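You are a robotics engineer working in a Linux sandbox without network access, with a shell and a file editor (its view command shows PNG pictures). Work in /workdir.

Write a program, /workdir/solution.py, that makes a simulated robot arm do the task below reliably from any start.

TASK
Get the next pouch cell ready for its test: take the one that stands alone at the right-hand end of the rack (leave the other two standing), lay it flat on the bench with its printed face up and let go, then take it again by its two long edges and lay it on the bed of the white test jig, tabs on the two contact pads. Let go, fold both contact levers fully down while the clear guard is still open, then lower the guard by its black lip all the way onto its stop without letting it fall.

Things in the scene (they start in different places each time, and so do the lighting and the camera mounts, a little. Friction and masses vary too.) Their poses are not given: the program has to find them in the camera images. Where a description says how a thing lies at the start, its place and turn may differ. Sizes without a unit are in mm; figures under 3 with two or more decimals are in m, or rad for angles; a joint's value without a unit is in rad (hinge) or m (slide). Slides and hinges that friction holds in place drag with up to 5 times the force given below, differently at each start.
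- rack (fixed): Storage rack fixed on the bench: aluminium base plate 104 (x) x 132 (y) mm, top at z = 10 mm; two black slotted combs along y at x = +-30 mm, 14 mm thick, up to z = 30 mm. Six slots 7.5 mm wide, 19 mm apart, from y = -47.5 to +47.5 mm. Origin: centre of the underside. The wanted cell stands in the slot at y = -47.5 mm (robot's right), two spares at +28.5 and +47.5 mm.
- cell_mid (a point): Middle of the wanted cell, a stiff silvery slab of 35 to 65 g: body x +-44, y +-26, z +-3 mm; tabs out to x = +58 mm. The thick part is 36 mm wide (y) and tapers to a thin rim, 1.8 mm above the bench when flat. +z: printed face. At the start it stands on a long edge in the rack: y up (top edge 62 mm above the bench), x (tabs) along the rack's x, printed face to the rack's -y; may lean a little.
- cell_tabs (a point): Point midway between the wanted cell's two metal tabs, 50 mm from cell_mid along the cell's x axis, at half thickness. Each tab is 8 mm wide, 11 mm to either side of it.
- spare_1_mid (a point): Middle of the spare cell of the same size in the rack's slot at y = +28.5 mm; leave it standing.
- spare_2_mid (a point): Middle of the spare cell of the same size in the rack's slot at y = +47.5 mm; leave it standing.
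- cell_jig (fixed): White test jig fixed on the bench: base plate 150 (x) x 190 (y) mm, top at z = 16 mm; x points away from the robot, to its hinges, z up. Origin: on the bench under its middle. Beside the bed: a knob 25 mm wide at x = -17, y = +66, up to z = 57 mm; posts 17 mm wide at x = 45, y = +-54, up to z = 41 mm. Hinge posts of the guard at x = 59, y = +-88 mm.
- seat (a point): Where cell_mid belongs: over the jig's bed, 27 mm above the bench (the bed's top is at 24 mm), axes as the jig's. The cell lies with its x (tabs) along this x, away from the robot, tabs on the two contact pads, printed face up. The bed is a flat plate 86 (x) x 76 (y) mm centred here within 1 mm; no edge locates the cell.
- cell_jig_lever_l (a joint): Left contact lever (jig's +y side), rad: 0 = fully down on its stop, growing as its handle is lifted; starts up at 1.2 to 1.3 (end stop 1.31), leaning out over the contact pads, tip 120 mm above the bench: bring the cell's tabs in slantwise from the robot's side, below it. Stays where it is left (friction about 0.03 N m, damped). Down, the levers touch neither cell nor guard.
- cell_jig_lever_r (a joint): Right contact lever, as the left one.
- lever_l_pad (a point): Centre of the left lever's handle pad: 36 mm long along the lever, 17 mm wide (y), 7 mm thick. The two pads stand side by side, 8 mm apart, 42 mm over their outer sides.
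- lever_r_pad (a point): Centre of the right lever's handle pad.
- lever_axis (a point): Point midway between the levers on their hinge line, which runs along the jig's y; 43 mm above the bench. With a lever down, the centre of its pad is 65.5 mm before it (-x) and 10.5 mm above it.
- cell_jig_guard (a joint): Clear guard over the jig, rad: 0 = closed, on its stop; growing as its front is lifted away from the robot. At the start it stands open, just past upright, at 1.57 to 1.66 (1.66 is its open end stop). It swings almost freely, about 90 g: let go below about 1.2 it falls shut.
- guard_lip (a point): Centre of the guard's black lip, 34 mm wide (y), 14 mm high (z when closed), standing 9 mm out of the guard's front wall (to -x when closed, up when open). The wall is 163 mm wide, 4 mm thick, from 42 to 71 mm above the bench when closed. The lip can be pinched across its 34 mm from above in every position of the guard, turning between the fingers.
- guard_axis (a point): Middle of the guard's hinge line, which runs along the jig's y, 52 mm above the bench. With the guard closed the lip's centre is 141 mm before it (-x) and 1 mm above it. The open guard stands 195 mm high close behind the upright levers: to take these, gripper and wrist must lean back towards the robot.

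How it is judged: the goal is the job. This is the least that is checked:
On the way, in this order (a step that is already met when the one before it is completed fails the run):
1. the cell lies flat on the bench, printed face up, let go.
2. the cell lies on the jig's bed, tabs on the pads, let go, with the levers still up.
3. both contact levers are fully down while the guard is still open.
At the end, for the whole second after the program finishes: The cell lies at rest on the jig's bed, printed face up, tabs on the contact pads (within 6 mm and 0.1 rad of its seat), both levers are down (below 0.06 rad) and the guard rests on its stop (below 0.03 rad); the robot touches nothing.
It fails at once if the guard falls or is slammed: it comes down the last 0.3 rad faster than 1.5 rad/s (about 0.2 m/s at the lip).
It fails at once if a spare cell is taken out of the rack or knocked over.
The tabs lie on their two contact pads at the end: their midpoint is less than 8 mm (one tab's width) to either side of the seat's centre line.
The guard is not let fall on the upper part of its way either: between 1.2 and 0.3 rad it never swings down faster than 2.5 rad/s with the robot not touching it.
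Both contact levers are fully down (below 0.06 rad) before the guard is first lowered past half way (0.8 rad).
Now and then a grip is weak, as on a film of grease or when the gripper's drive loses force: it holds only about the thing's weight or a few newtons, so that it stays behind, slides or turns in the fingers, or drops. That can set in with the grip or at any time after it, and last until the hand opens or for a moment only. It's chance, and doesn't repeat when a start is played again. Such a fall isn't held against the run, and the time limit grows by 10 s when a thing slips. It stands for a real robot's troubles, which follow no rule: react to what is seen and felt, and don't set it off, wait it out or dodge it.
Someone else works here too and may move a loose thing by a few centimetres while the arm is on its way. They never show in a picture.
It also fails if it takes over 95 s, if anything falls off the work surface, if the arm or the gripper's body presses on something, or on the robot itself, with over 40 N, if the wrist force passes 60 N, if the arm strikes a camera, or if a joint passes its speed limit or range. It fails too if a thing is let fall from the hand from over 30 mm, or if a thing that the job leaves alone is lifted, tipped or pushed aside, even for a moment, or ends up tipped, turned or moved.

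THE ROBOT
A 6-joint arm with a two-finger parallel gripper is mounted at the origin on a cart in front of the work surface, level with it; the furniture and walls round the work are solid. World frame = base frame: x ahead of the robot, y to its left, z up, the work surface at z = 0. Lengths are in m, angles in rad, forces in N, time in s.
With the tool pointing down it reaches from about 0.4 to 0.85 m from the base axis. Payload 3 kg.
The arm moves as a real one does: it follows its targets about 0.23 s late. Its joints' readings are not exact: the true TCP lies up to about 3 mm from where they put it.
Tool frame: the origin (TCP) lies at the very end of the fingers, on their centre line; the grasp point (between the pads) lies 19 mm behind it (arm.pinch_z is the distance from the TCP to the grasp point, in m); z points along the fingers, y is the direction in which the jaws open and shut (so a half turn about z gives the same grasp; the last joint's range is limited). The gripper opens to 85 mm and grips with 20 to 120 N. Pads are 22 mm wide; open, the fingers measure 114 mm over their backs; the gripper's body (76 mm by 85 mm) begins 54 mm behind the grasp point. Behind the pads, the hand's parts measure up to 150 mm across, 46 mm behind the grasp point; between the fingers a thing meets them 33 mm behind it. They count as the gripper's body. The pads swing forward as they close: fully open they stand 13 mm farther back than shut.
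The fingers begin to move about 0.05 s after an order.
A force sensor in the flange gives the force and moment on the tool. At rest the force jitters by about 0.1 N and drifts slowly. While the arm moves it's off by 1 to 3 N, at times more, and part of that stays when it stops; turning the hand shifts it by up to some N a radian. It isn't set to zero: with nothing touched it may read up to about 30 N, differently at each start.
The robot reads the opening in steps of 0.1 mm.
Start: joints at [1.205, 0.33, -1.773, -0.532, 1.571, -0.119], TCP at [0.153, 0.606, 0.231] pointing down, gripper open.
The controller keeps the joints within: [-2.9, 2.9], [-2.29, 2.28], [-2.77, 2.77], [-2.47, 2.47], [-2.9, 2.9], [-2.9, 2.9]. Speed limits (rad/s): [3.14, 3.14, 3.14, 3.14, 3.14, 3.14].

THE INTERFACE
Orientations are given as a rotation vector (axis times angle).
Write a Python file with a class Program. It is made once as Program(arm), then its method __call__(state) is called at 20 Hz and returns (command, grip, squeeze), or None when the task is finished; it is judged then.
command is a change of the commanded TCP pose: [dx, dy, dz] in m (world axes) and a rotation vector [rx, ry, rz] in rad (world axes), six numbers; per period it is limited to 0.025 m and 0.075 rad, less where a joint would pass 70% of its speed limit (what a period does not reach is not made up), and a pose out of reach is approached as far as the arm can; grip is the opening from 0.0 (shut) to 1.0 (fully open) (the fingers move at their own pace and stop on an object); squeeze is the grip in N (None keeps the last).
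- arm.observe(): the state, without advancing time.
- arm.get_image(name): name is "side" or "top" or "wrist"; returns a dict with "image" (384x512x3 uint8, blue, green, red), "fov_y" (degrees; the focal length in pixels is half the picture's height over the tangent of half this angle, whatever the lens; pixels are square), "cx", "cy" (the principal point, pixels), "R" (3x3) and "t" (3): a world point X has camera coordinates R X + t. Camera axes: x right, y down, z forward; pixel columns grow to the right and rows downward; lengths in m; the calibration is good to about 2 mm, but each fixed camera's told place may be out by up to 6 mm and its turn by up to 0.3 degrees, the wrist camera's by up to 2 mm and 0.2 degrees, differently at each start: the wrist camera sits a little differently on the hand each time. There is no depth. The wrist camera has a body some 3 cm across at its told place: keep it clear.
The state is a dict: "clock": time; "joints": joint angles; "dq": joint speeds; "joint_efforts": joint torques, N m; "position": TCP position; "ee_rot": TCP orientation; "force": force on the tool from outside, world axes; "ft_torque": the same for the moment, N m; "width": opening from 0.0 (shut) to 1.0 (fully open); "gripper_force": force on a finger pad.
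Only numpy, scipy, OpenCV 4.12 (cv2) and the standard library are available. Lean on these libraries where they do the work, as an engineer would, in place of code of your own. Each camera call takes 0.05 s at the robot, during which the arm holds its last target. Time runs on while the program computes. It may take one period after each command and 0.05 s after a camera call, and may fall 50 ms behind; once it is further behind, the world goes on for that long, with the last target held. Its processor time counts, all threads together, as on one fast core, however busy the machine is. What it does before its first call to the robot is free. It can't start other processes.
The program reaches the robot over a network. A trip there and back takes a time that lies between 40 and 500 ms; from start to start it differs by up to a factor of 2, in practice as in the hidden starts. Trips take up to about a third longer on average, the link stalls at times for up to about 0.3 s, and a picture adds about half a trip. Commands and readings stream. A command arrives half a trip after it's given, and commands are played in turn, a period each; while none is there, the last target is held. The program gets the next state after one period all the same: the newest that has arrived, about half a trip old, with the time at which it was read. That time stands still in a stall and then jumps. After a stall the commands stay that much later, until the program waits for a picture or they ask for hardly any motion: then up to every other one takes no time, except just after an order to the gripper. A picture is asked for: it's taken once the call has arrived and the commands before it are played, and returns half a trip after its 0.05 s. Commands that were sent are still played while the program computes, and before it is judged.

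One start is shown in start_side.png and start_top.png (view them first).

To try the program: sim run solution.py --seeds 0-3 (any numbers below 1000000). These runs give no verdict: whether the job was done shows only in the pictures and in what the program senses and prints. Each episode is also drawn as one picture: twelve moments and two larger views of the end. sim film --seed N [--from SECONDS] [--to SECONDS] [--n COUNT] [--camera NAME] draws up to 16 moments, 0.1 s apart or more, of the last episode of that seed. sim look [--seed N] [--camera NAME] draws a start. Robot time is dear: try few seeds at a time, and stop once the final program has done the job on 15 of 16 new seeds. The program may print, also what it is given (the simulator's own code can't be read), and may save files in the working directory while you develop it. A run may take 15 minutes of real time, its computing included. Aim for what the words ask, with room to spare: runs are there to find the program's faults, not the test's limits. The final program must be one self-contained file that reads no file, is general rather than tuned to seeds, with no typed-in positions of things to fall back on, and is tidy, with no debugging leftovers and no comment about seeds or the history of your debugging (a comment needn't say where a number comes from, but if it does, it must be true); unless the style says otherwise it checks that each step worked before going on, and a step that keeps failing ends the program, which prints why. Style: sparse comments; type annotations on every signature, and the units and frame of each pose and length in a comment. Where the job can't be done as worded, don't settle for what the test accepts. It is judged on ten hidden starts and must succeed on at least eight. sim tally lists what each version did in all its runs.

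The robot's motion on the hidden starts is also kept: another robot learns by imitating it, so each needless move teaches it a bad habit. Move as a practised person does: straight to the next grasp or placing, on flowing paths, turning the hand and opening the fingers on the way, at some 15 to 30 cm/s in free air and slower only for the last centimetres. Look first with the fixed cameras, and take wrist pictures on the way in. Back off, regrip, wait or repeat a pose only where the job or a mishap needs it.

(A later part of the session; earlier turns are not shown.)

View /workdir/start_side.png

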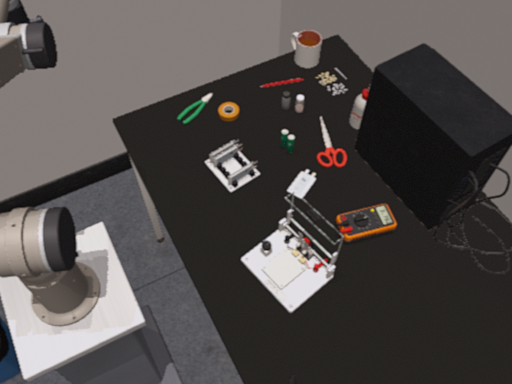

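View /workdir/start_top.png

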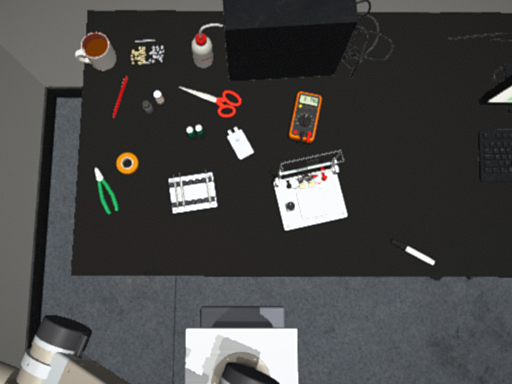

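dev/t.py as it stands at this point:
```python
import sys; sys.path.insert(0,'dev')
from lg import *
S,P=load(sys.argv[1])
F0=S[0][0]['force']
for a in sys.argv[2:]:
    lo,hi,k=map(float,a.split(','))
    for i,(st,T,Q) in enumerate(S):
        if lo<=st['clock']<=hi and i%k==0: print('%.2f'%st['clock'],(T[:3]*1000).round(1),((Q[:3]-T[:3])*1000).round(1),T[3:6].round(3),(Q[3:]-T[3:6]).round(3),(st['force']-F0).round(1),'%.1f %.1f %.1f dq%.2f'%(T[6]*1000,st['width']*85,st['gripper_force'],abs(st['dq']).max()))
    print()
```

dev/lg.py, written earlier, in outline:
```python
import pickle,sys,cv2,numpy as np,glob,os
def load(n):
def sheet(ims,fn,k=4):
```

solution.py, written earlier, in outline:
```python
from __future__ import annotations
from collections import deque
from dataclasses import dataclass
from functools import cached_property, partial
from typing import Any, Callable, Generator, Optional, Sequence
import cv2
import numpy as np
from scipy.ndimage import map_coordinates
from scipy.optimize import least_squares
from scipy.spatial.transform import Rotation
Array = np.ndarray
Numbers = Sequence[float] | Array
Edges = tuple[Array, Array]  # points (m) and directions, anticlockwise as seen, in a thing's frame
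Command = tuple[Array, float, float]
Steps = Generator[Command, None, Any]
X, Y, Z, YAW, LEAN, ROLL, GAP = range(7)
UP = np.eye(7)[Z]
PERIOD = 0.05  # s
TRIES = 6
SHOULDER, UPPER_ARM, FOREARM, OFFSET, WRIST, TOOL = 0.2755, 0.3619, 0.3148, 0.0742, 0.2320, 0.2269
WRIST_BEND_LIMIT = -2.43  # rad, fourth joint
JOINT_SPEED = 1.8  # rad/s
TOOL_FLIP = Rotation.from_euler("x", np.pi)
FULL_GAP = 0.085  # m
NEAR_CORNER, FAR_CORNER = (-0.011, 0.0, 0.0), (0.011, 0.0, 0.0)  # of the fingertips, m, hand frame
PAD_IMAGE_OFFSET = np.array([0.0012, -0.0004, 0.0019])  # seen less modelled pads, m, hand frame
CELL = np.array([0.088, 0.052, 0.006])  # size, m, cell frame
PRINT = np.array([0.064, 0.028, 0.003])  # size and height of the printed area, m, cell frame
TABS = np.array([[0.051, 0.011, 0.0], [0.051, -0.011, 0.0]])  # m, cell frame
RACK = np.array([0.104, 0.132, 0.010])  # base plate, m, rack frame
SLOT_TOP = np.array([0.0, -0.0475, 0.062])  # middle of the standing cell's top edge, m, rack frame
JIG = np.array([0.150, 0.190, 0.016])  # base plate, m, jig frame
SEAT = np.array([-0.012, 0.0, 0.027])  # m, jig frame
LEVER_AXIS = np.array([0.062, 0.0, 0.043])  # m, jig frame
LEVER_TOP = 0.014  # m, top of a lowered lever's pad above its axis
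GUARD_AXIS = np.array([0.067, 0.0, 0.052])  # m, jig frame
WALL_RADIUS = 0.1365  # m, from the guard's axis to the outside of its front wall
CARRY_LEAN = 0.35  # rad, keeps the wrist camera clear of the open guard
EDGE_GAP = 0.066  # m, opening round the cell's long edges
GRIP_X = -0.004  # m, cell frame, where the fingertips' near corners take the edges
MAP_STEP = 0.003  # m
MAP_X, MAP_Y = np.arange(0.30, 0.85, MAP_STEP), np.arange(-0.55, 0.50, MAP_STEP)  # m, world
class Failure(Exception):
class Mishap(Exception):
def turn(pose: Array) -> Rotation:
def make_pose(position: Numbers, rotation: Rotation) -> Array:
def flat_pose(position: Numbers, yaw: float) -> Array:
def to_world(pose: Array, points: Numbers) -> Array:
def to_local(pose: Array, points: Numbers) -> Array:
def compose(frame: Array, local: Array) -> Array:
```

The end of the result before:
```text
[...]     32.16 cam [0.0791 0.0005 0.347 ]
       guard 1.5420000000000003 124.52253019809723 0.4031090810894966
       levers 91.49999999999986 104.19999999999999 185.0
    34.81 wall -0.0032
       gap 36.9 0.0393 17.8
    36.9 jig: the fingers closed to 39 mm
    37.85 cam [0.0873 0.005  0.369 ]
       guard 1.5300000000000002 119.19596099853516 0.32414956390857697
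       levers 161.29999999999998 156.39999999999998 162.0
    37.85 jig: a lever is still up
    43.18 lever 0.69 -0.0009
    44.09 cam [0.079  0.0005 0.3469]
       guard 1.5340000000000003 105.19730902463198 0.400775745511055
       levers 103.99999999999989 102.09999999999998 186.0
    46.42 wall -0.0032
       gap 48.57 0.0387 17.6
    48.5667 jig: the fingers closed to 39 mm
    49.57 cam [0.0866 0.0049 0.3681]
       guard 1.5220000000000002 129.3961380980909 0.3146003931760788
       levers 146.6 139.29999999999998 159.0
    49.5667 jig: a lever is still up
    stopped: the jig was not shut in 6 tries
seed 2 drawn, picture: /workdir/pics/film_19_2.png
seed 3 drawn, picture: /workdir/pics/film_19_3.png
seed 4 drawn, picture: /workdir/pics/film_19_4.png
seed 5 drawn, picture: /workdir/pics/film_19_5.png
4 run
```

```bash
cd /workdir; python3 dev/t.py 174597773 21.3,23.7,1 24.6,25,2; python3 dev/lg.py 174607129
```

View /workdir/pics/a.png

View /workdir/pics/b.png

```text
21.31 [ 533.5 -311.3  190.1] [-4.1  0.  16.5] [ 0.013  0.    -0.   ] [0.002 0.008 0.001] [-1.1  0.1  0.3] 48.0 48.0 0.0 dq0.18
21.36 [ 533.5 -311.3  189.8] [-3.4  0.7 12.8] [ 0.013  0.    -0.   ] [ 0.001  0.003 -0.001] [-1.4 -1.   0.9] 48.0 48.0 0.0 dq0.15
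21.41 [ 533.5 -311.3  189.6] [-3.1  1.2  9.3] [ 0.013  0.    -0.   ] [ 0.001 -0.002 -0.004] [-1.5 -1.  -1.4] 48.0 48.0 0.0 dq0.13
21.45 [ 533.5 -311.3  189.3] [-2.2  0.9  7.8] [ 0.013  0.    -0.   ] [ 0.001 -0.002 -0.003] [-2.  -1.2  0.3] 48.0 48.0 0.0 dq0.15
21.51 [ 533.5 -311.3  189.1] [-0.9  0.4  6.5] [ 0.013  0.    -0.   ] [ 0.001  0.    -0.001] [-1.4 -0.8  0.4] 48.0 48.0 0.0 dq0.12
21.55 [ 533.5 -311.3  188.8] [-0.3  0.1  5.9] [ 0.013  0.    -0.   ] [ 0.001  0.001 -0.   ] [-1.2 -0.9 -0. ] 48.0 48.0 0.0 dq0.09
21.61 [ 533.5 -311.3  188.6] [ 0.4 -0.3  5.3] [ 0.013  0.    -0.   ] [0.    0.002 0.001] [-1.8 -1.3  0. ] 48.0 48.0 0.0 dq0.07
21.65 [ 533.5 -311.3  188.3] [ 0.8 -0.5  5.2] [ 0.013  0.    -0.   ] [0.    0.003 0.001] [-1.8 -1.3  0.5] 48.0 48.0 0.0 dq0.06
21.70 [ 533.5 -311.3  188.1] [ 1.2 -0.8  5.1] [ 0.013  0.    -0.   ] [0.    0.004 0.002] [-1.5 -1.1  1. ] 48.0 48.0 0.0 dq0.04
21.76 [ 533.5 -311.3  187.8] [ 1.5 -1.   5.1] [ 0.013  0.    -0.   ] [0.    0.004 0.003] [-1.5 -0.8  0.3] 48.0 48.0 0.0 dq0.03
21.81 [ 533.5 -311.3  187.6] [ 1.7 -1.1  5.1] [ 0.013  0.    -0.   ] [0.    0.005 0.003] [-1.6 -1.1  0.5] 48.0 48.0 0.0 dq0.03
21.86 [ 533.5 -311.3  187.3] [ 1.3 -0.8  4.4] [ 0.013  0.    -0.   ] [0.    0.004 0.002] [-1.2 -1.9  0.1] 48.0 48.0 0.0 dq0.03
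21.91 [ 533.5 -311.3  187.1] [ 1.  -0.5  3.9] [ 0.013  0.    -0.   ] [0.    0.003 0.002] [-1.4 -1.8  0.3] 48.0 48.0 0.0 dq0.03
21.96 [ 533.5 -311.3  186.8] [ 0.8 -0.4  3.5] [ 0.013  0.    -0.   ] [0.    0.003 0.001] [-1.  -1.9  0.4] 48.0 48.0 0.0 dq0.02
22.01 [ 533.5 -311.3  186.6] [ 0.7 -0.2  3.2] [ 0.013  0.    -0.   ] [0.    0.002 0.001] [-0.8 -2.   0.3] 48.0 48.0 0.0 dq0.02
22.06 [ 533.5 -311.3  186.3] [ 0.5 -0.1  3. ] [ 0.013  0.    -0.   ] [0.    0.002 0.001] [-0.6 -1.7 -0.4] 48.0 48.0 0.0 dq0.02
22.11 [ 533.5 -311.3  186.1] [ 0.4 -0.1  2.8] [ 0.013  0.    -0.   ] [0.    0.002 0.001] [-1.1 -1.2  0.3] 48.0 48.0 0.0 dq0.02
22.16 [ 533.5 -311.3  185.8] [0.3 0.  2.7] [ 0.013  0.    -0.   ] [0.    0.002 0.001] [-1.8 -1.2  0.5] 48.0 48.0 0.0 dq0.02
22.20 [ 533.5 -311.3  185.6] [0.3 0.1 2.6] [ 0.013  0.    -0.   ] [0.    0.002 0.001] [-1.6 -0.4  0.7] 48.0 48.0 0.0 dq0.01
22.26 [ 533.5 -311.3  185.3] [0.2 0.1 2.5] [ 0.013  0.    -0.   ] [0.    0.002 0.   ] [-1.2 -1.   0.6] 48.0 48.0 0.0 dq0.02
22.30 [ 533.5 -311.3  185.1] [0.2 0.1 2.5] [ 0.013  0.    -0.   ] [0.    0.001 0.   ] [-1.  -0.7  0.7] 48.0 48.0 0.0 dq0.02
22.36 [ 533.5 -311.3  184.8] [0.2 0.2 2.4] [ 0.013  0.    -0.   ] [0.    0.001 0.   ] [-1.3 -1.1  0.4] 48.0 48.0 0.0 dq0.02
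22.40 [ 533.5 -311.3  184.6] [0.2 0.2 2.4] [ 0.013  0.    -0.   ] [0.    0.001 0.   ] [-1.1 -1.6  0.5] 48.0 48.0 0.0 dq0.02
22.44 [ 533.5 -311.3  184.3] [0.1 0.2 2.4] [ 0.013  0.    -0.   ] [0.    0.001 0.   ] [-1.6 -2.3  0.2] 48.0 48.0 0.0 dq0.02
22.50 [ 533.5 -311.3  184.1] [0.1 0.2 2.4] [ 0.013  0.    -0.   ] [0.    0.001 0.   ] [-1.8 -1.9  0.1] 48.0 48.0 0.0 dq0.02
22.56 [ 533.5 -311.3  183.8] [0.1 0.2 2.3] [ 0.013  0.    -0.   ] [0.    0.001 0.   ] [-1.5 -1.8  0.1] 48.0 48.0 0.0 dq0.01
22.61 [ 533.5 -311.3  183.6] [0.1 0.2 2.3] [ 0.013  0.    -0.   ] [0.    0.001 0.   ] [-1.7 -2.   0.1] 48.0 48.0 0.2 dq0.02
22.66 [ 533.5 -311.3  183.3] [0.2 0.1 2.5] [ 0.013  0.    -0.   ] [0.    0.002 0.   ] [-1.7 -0.4  2.9] 48.0 48.0 1.4 dq0.02
22.71 [ 533.5 -311.3  185.9] [ 0.3  0.1 -0.2] [ 0.013  0.    -0.   ] [0.    0.002 0.001] [-1.9  1.2  5.8] 48.0 48.0 2.7 dq0.02
22.75 [ 533.5 -311.3  186.3] [ 0.4  0.1 -0.7] [ 0.013  0.    -0.   ] [0.    0.002 0.001] [-1.8  2.3  7.9] 48.0 48.0 3.7 dq0.02
22.81 [ 533.5 -311.3  186.9] [ 0.5 -0.  -1.2] [ 0.013  0.    -0.   ] [0.    0.003 0.001] [-1.9  4.6 10.2] 48.0 48.0 4.9 dq0.02
22.86 [ 533.5 -311.3  187.5] [ 0.6 -0.1 -1.8] [ 0.013  0.    -0.   ] [0.    0.003 0.001] [-1.9  6.1 11.2] 48.0 48.0 5.4 dq0.01
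22.91 [ 533.5 -311.3  187.9] [ 0.6 -0.1 -2.2] [ 0.013  0.    -0.   ] [0.    0.003 0.001] [-2.1  5.6 10.8] 48.0 48.0 5.2 dq0.00
22.96 [ 533.5 -311.3  188.1] [ 0.6 -0.1 -2.4] [0.013 0.    0.   ] [0.    0.003 0.001] [-2.2  5.7 10.7] 48.0 48.0 5.2 dq0.00
23.01 [ 533.5 -311.3  188.1] [ 0.6 -0.1 -2.4] [0.013 0.    0.   ] [0.    0.003 0.001] [-1.9  5.7 10.8] 48.0 48.0 5.2 dq0.00
23.05 [ 533.5 -311.3  188.1] [ 0.6 -0.1 -2.4] [0.013 0.    0.   ] [0.    0.003 0.001] [-2.1  5.7 11.1] 48.0 48.0 5.2 dq0.00
23.11 [ 533.5 -311.3  188.1] [ 0.6 -0.1 -2.4] [0.013 0.    0.   ] [0.    0.003 0.001] [-2.   5.3 10.9] 48.0 48.0 5.2 dq0.00
23.15 [ 533.5 -311.3  188.1] [ 0.6 -0.1 -2.4] [0.013 0.    0.   ] [0.    0.003 0.001] [-2.   5.5 11. ] 48.0 48.0 5.2 dq0.00
23.21 [ 533.5 -311.3  188.1] [ 0.6 -0.1 -2.4] [0.013 0.    0.   ] [0.    0.003 0.001] [-1.9  5.8 10.9] 48.0 48.0 5.2 dq0.00
23.26 [ 533.5 -311.3  188.1] [ 0.6 -0.  -2.5] [0.013 0.    0.   ] [0.    0.003 0.001] [-2.   5.4 13.1] 48.0 48.0 6.2 dq0.02
23.29 [ 533.5 -311.3  188.1] [ 0.5  0.  -2.5] [0.013 0.    0.   ] [0.    0.003 0.001] [-2.   4.5 18.2] 48.0 48.0 8.7 dq0.01
23.35 [ 533.5 -311.3  188.1] [ 0.5  0.  -2.5] [0.013 0.    0.   ] [0.    0.003 0.001] [-2.   4.5 18.3] 48.0 48.0 8.8 dq0.00
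23.41 [ 533.5 -311.3  188.1] [ 0.5  0.  -2.5] [0.013 0.    0.   ] [0.    0.003 0.001] [-1.9  4.7 18.2] 48.0 48.0 8.8 dq0.00
23.45 [ 533.5 -311.3  188.1] [ 0.5  0.  -2.5] [0.013 0.    0.   ] [-0.     0.003  0.001] [-2.   4.5 18.2] 48.0 48.0 8.8 dq0.00
23.50 [ 533.5 -311.3  188.1] [ 0.5  0.  -2.5] [0.013 0.    0.   ] [0.    0.003 0.001] [-2.3  4.6 18.5] 48.0 48.0 8.8 dq0.00
23.56 [ 533.5 -311.3  188.1] [ 0.5  0.  -2.5] [0.013 0.    0.   ] [0.    0.003 0.001] [-1.9  4.2 18.2] 48.0 48.0 8.8 dq0.00
23.60 [ 533.5 -311.3  188.1] [ 0.5  0.  -2.5] [0.013 0.    0.   ] [-0.     0.003  0.001] [-2.4  4.5 18.2] 48.0 48.0 8.8 dq0.00
23.65 [ 533.5 -311.3  188.1] [ 0.5  0.  -2.5] [0.013 0.    0.   ] [-0.     0.003  0.001] [-1.9  4.7 18.4] 48.0 48.0 8.8 dq0.00

24.61 [ 533.5 -311.3  188.1] [ 0.5  0.  -2.5] [0.013 0.    0.   ] [0.    0.003 0.001] [-2.   4.4 18.3] 0.0 48.0 8.8 dq0.00
24.71 [ 533.5 -311.3  188.1] [ 0.7 -0.1 -2. ] [0.013 0.    0.   ] [0.    0.004 0.002] [-2.8  7.2 38.1] 0.0 43.4 18.8 dq0.01
24.80 [ 533.5 -311.3  188.1] [ 0.9  0.4 -1.8] [0.013 0.    0.   ] [0.001 0.004 0.002] [-2.6  8.5 37.3] 50.0 41.8 18.5 dq0.01
24.91 [ 533.5 -311.3  188.1] [ 1.1  0.6 -1.7] [0.013 0.    0.   ] [0.001 0.004 0.002] [-2.4  8.2 37.9] 50.0 41.4 18.6 dq0.00
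```

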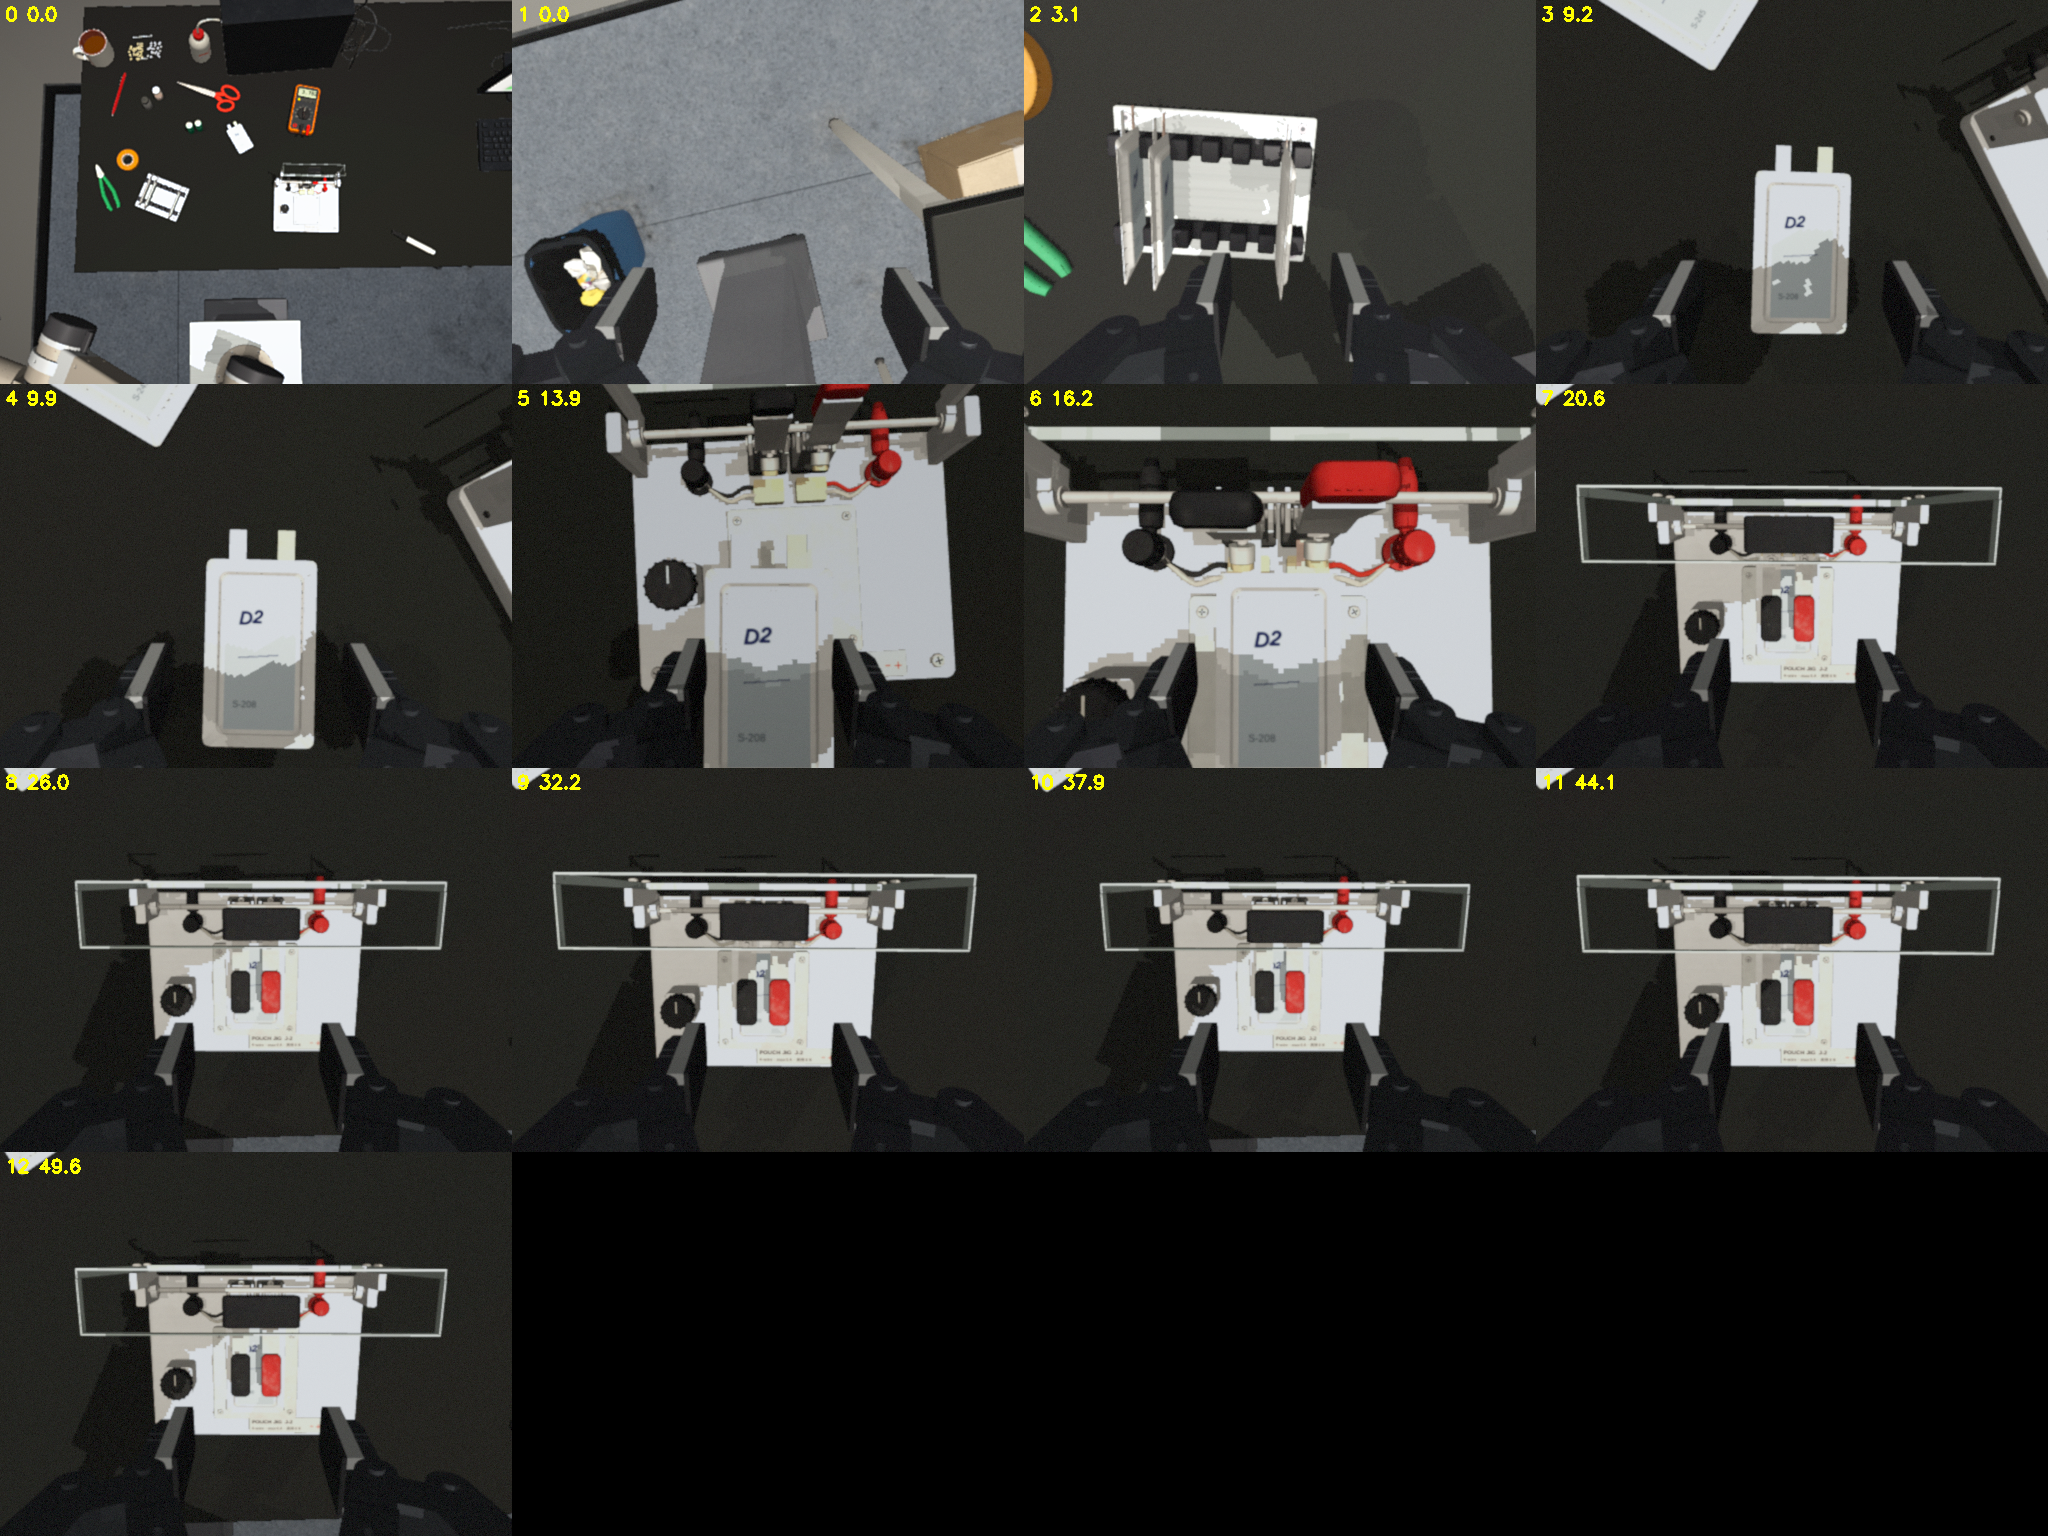

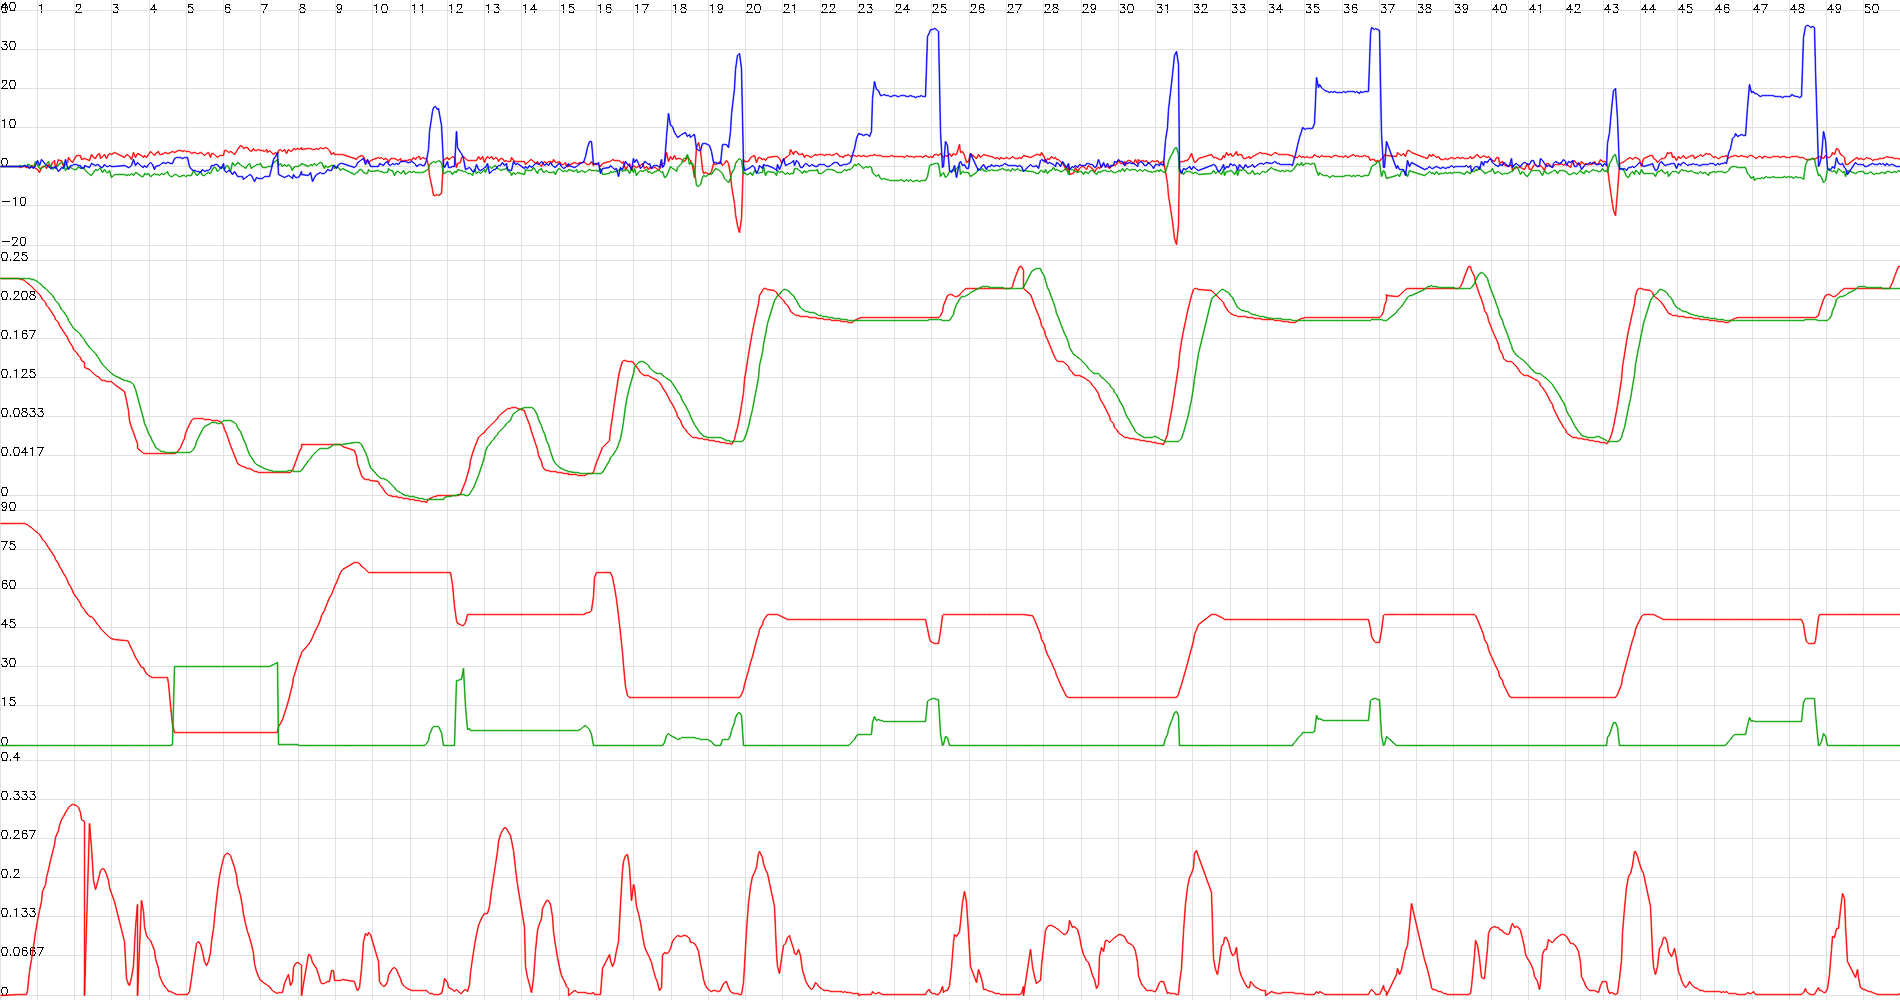

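```bash
cd /workdir; python3 dev/t.py 174597773 25.7,26.9,3 27.9,29.3,2 12,13,3;  cat > dev/off6.py <<'E'
import sys,time; sys.path.insert(0,'dev')
from lg import *
from solution import *
o=[]
for n,err,jig in (('174607129',[.0015,-.0021,.0005],[.489,-.1899,-.0018,-.0385]),('174597773',[.0013,.0009,.0007],[.4671,-.3122,-.0012,.0135]),('174603124',[.0012,-.0005,-.0007],[.5641,-.2748,-.0014,.0557]),('174601057',[.0012,-.0013,.0014],[.5566,-.2794,-.0015,.1846])):
    S,P=load(n);jig=np.r_[jig,0,0]
    for i in range(7,10):
        v=View(P[i][1],err);j,s=fit_edges(v,v.grey,jig,outline(JIG,'nlr'),(X,Y,Z,YAW),10);print(n,i,relative(jig,j)[:4],s)
        if n=='174607129' and i<9:
            im=cv2.resize(v.image,None,fx=2,fy=2,interpolation=cv2.INTER_CUBIC);yv=np.array([0,1,0])
            def line(A,col): cv2.polylines(im,[((v.project(to_world(jig,np.array(A)))*2+.5)*8).astype('i4')],True,col,1,cv2.LINE_AA,3)
            for s in(1,-1): line([on_hinge(LEVER_AXIS,0,u,.014)+yv*y*s for y,u in((.004,.0475),(.021,.0475),(.021,.0835),(.004,.0835))],(255,255,0))
            line([[x,y,.016] for x,y in((-.075,-.095),(.075,-.095),(.075,.095),(-.075,.095))],(0,255,0));o.append(im)
sheet(o,'pics/a.png',2)
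E
python3 dev/off6.py
```

View /workdir/pics/a.png

```text
25.80 [ 492.3 -311.9  219.1] [ 8.5  1.7 -8.7] [ 0.013  0.05  -0.   ] [ 0.001  0.02  -0.001] [-2.2 -0.2  0.1] 50.0 50.0 0.0 dq0.83
26.18 [ 504.4 -311.7  215.7] [-16.1  -0.8   3.9] [ 0.013  0.034 -0.   ] [-0.001  0.034 -0.   ] [-2.  -1.2 -0.2] 49.4 50.0 0.0 dq0.21
26.34 [ 524.8 -311.4  209.4] [-32.4  -1.   11.5] [ 0.013  0.008 -0.   ] [-0.001  0.048  0.002] [-2.4 -1.2 -0.1] 48.3 49.4 0.0 dq0.17
26.37 [ 531.2 -311.4  200.7] [-37.7  -1.   19.8] [ 0.013 -0.    -0.   ] [-0.001  0.054  0.001] [-2.8 -1.2 -0.4] 48.0 49.3 0.0 dq0.20
26.65 [ 531.2 -311.4  192.5] [-17.2  -0.2  21.6] [ 0.013 -0.    -0.   ] [-0.     0.024  0.   ] [-2.3 -1.   0.3] 48.0 48.3 0.0 dq0.17
26.80 [ 531.2 -311.4  190. ] [-8.3 -0.1 20.2] [ 0.013 -0.    -0.   ] [-0.     0.013  0.   ] [-1.8 -1.   0.9] 48.0 48.0 0.0 dq0.19

27.95 [ 531.2 -311.4  184.2] [0.2 0.2 3.1] [ 0.013 -0.    -0.   ] [0.    0.001 0.   ] [-1.5 -0.8  0.5] 48.0 48.0 0.0 dq0.02
28.04 [ 531.2 -311.4  183.7] [0.1 0.2 3.1] [ 0.013 -0.    -0.   ] [0.    0.001 0.   ] [-1. -1. -0.] 48.0 48.0 0.0 dq0.02
28.15 [ 531.2 -311.4  183.2] [0.1 0.2 3. ] [ 0.013 -0.    -0.   ] [0.    0.001 0.   ] [-0.8 -0.6  0.4] 48.0 48.0 0.0 dq0.02
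28.25 [ 531.2 -311.4  182.7] [0.1 0.2 3. ] [ 0.013 -0.    -0.   ] [0.    0.001 0.   ] [-1.4 -1.3  1.6] 48.0 48.0 0.8 dq0.02
28.35 [ 531.2 -311.4  186.4] [ 0.4  0.1 -0.7] [ 0.013 -0.    -0.   ] [0.    0.002 0.001] [-1.6  0.8  6.3] 48.0 48.0 2.8 dq0.02
28.45 [ 531.2 -311.4  187.6] [ 0.7  0.1 -1.9] [ 0.013 -0.    -0.   ] [0.    0.003 0.001] [-1.6  1.9  9.4] 48.0 48.0 4.5 dq0.02
28.55 [ 531.2 -311.4  188.2] [ 0.9  0.  -2.6] [0.013 0.    0.   ] [0.    0.004 0.002] [-1.7  4.9 14. ] 48.0 48.0 6.7 dq0.02
28.64 [ 531.2 -311.4  188.2] [ 1.  -0.  -2.6] [0.013 0.    0.   ] [0.    0.004 0.002] [-1.3  5.9 14.3] 48.0 48.0 6.9 dq0.00
28.74 [ 531.2 -311.4  188.2] [ 1.  -0.  -2.6] [0.013 0.    0.   ] [0.    0.004 0.002] [-1.3  6.1 14.5] 48.0 48.0 7.0 dq0.00
28.85 [ 531.2 -311.4  188.2] [ 1.  -0.  -2.6] [0.013 0.    0.   ] [0.    0.004 0.002] [-1.3  6.  14.4] 48.0 48.0 7.0 dq0.00
28.95 [ 531.2 -311.4  188.2] [ 0.8  0.1 -2.8] [0.013 0.    0.   ] [0.    0.003 0.002] [-1.9  4.1 24.7] 48.0 48.0 12.2 dq0.01
29.05 [ 531.2 -311.4  188.2] [ 0.8  0.1 -2.9] [0.013 0.    0.   ] [0.    0.003 0.001] [-1.9  3.  29.6] 48.0 48.0 14.7 dq0.00
29.14 [ 531.2 -311.4  188.2] [ 0.6  0.2 -2.8] [0.013 0.    0.   ] [0.    0.003 0.001] [-2.   0.6 25.7] 48.0 48.0 12.7 dq0.02
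29.24 [ 531.2 -311.4  188.2] [ 0.5  0.2 -2.8] [0.013 0.    0.   ] [0.    0.002 0.001] [-2.2 -1.1 24.8] 48.0 48.0 12.1 dq0.00

12.09 [506.4 -50.3  -1.3] [ 1.3 -0.  -0.4] [-0.204  0.35   0.   ] [0.    0.005 0.   ] [-1.6 -1.1 -0.8] 0.0 66.0 0.0 dq0.04
12.24 [506.4 -50.3  -1.3] [0.8 0.1 0.5] [-0.204  0.35   0.   ] [0.    0.004 0.   ] [-4.7 -1.  11. ] 0.0 48.2 25.3 dq0.03
12.38 [506.4 -50.3  -0.1] [ 0.8  0.1 -0.1] [-0.204  0.35   0.   ] [0.    0.004 0.   ] [-1.  -0.6  2.2] 0.0 46.3 25.2 dq0.00
12.53 [506.4 -50.3  14.2] [  0.7   0.1 -14.5] [-0.204  0.35   0.   ] [0.    0.004 0.   ] [-0.2 -1.4  4. ] 0.0 46.3 26.1 dq0.00
12.68 [506.4 -50.3  36.1] [ -0.    0.3 -34.8] [-0.204  0.35   0.   ] [0. 0. 0.] [-1.9 -1.2 -0.8] 0.0 45.9 25.7 dq0.16
12.84 [503.5 -58.9  55.4] [  3.    8.9 -41.8] [-0.196  0.35   0.   ] [-0.008  0.     0.   ] [-1.6 -0.1 -1. ] 0.0 45.8 25.7 dq0.42
12.99 [496.  -82.1  62.9] [ 10.6  31.  -30.8] [-0.174  0.35   0.   ] [-0.029  0.001  0.   ] [-1.3 -0.4 -0.6] 0.0 45.8 25.7 dq0.52

174607129 7 [-0.0099  0.0002  0.0017 -0.0013] 0.8194444444444444
174607129 8 [-0.0098  0.0002  0.002   0.0016] 0.8194444444444444
174607129 9 [-0.0099  0.0002  0.0017 -0.0017] 0.8333333333333334
174597773 7 [-0.0009  0.0006  0.0018 -0.0015] 0.8333333333333334
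174597773 8 [-0.0013  0.0008  0.0013  0.0003] 0.8472222222222222
174597773 9 [-0.0011  0.0007  0.0012 -0.002 ] 0.8472222222222222
174603124 7 [-0.0014  0.0005  0.0014  0.0026] 0.8472222222222222
174603124 8 [-0.0014  0.0005  0.0013  0.0012] 0.8611111111111112
174603124 9 [-0.0019  0.0006  0.0014  0.0004] 0.8472222222222222
174601057 7 [-0.001   0.0005  0.0015  0.0013] 0.8194444444444444
174601057 8 [-0.0013  0.0006  0.0016 -0.0012] 0.8472222222222222
174601057 9 [-0.0015  0.0005  0.0016  0.0006] 0.8333333333333334
```

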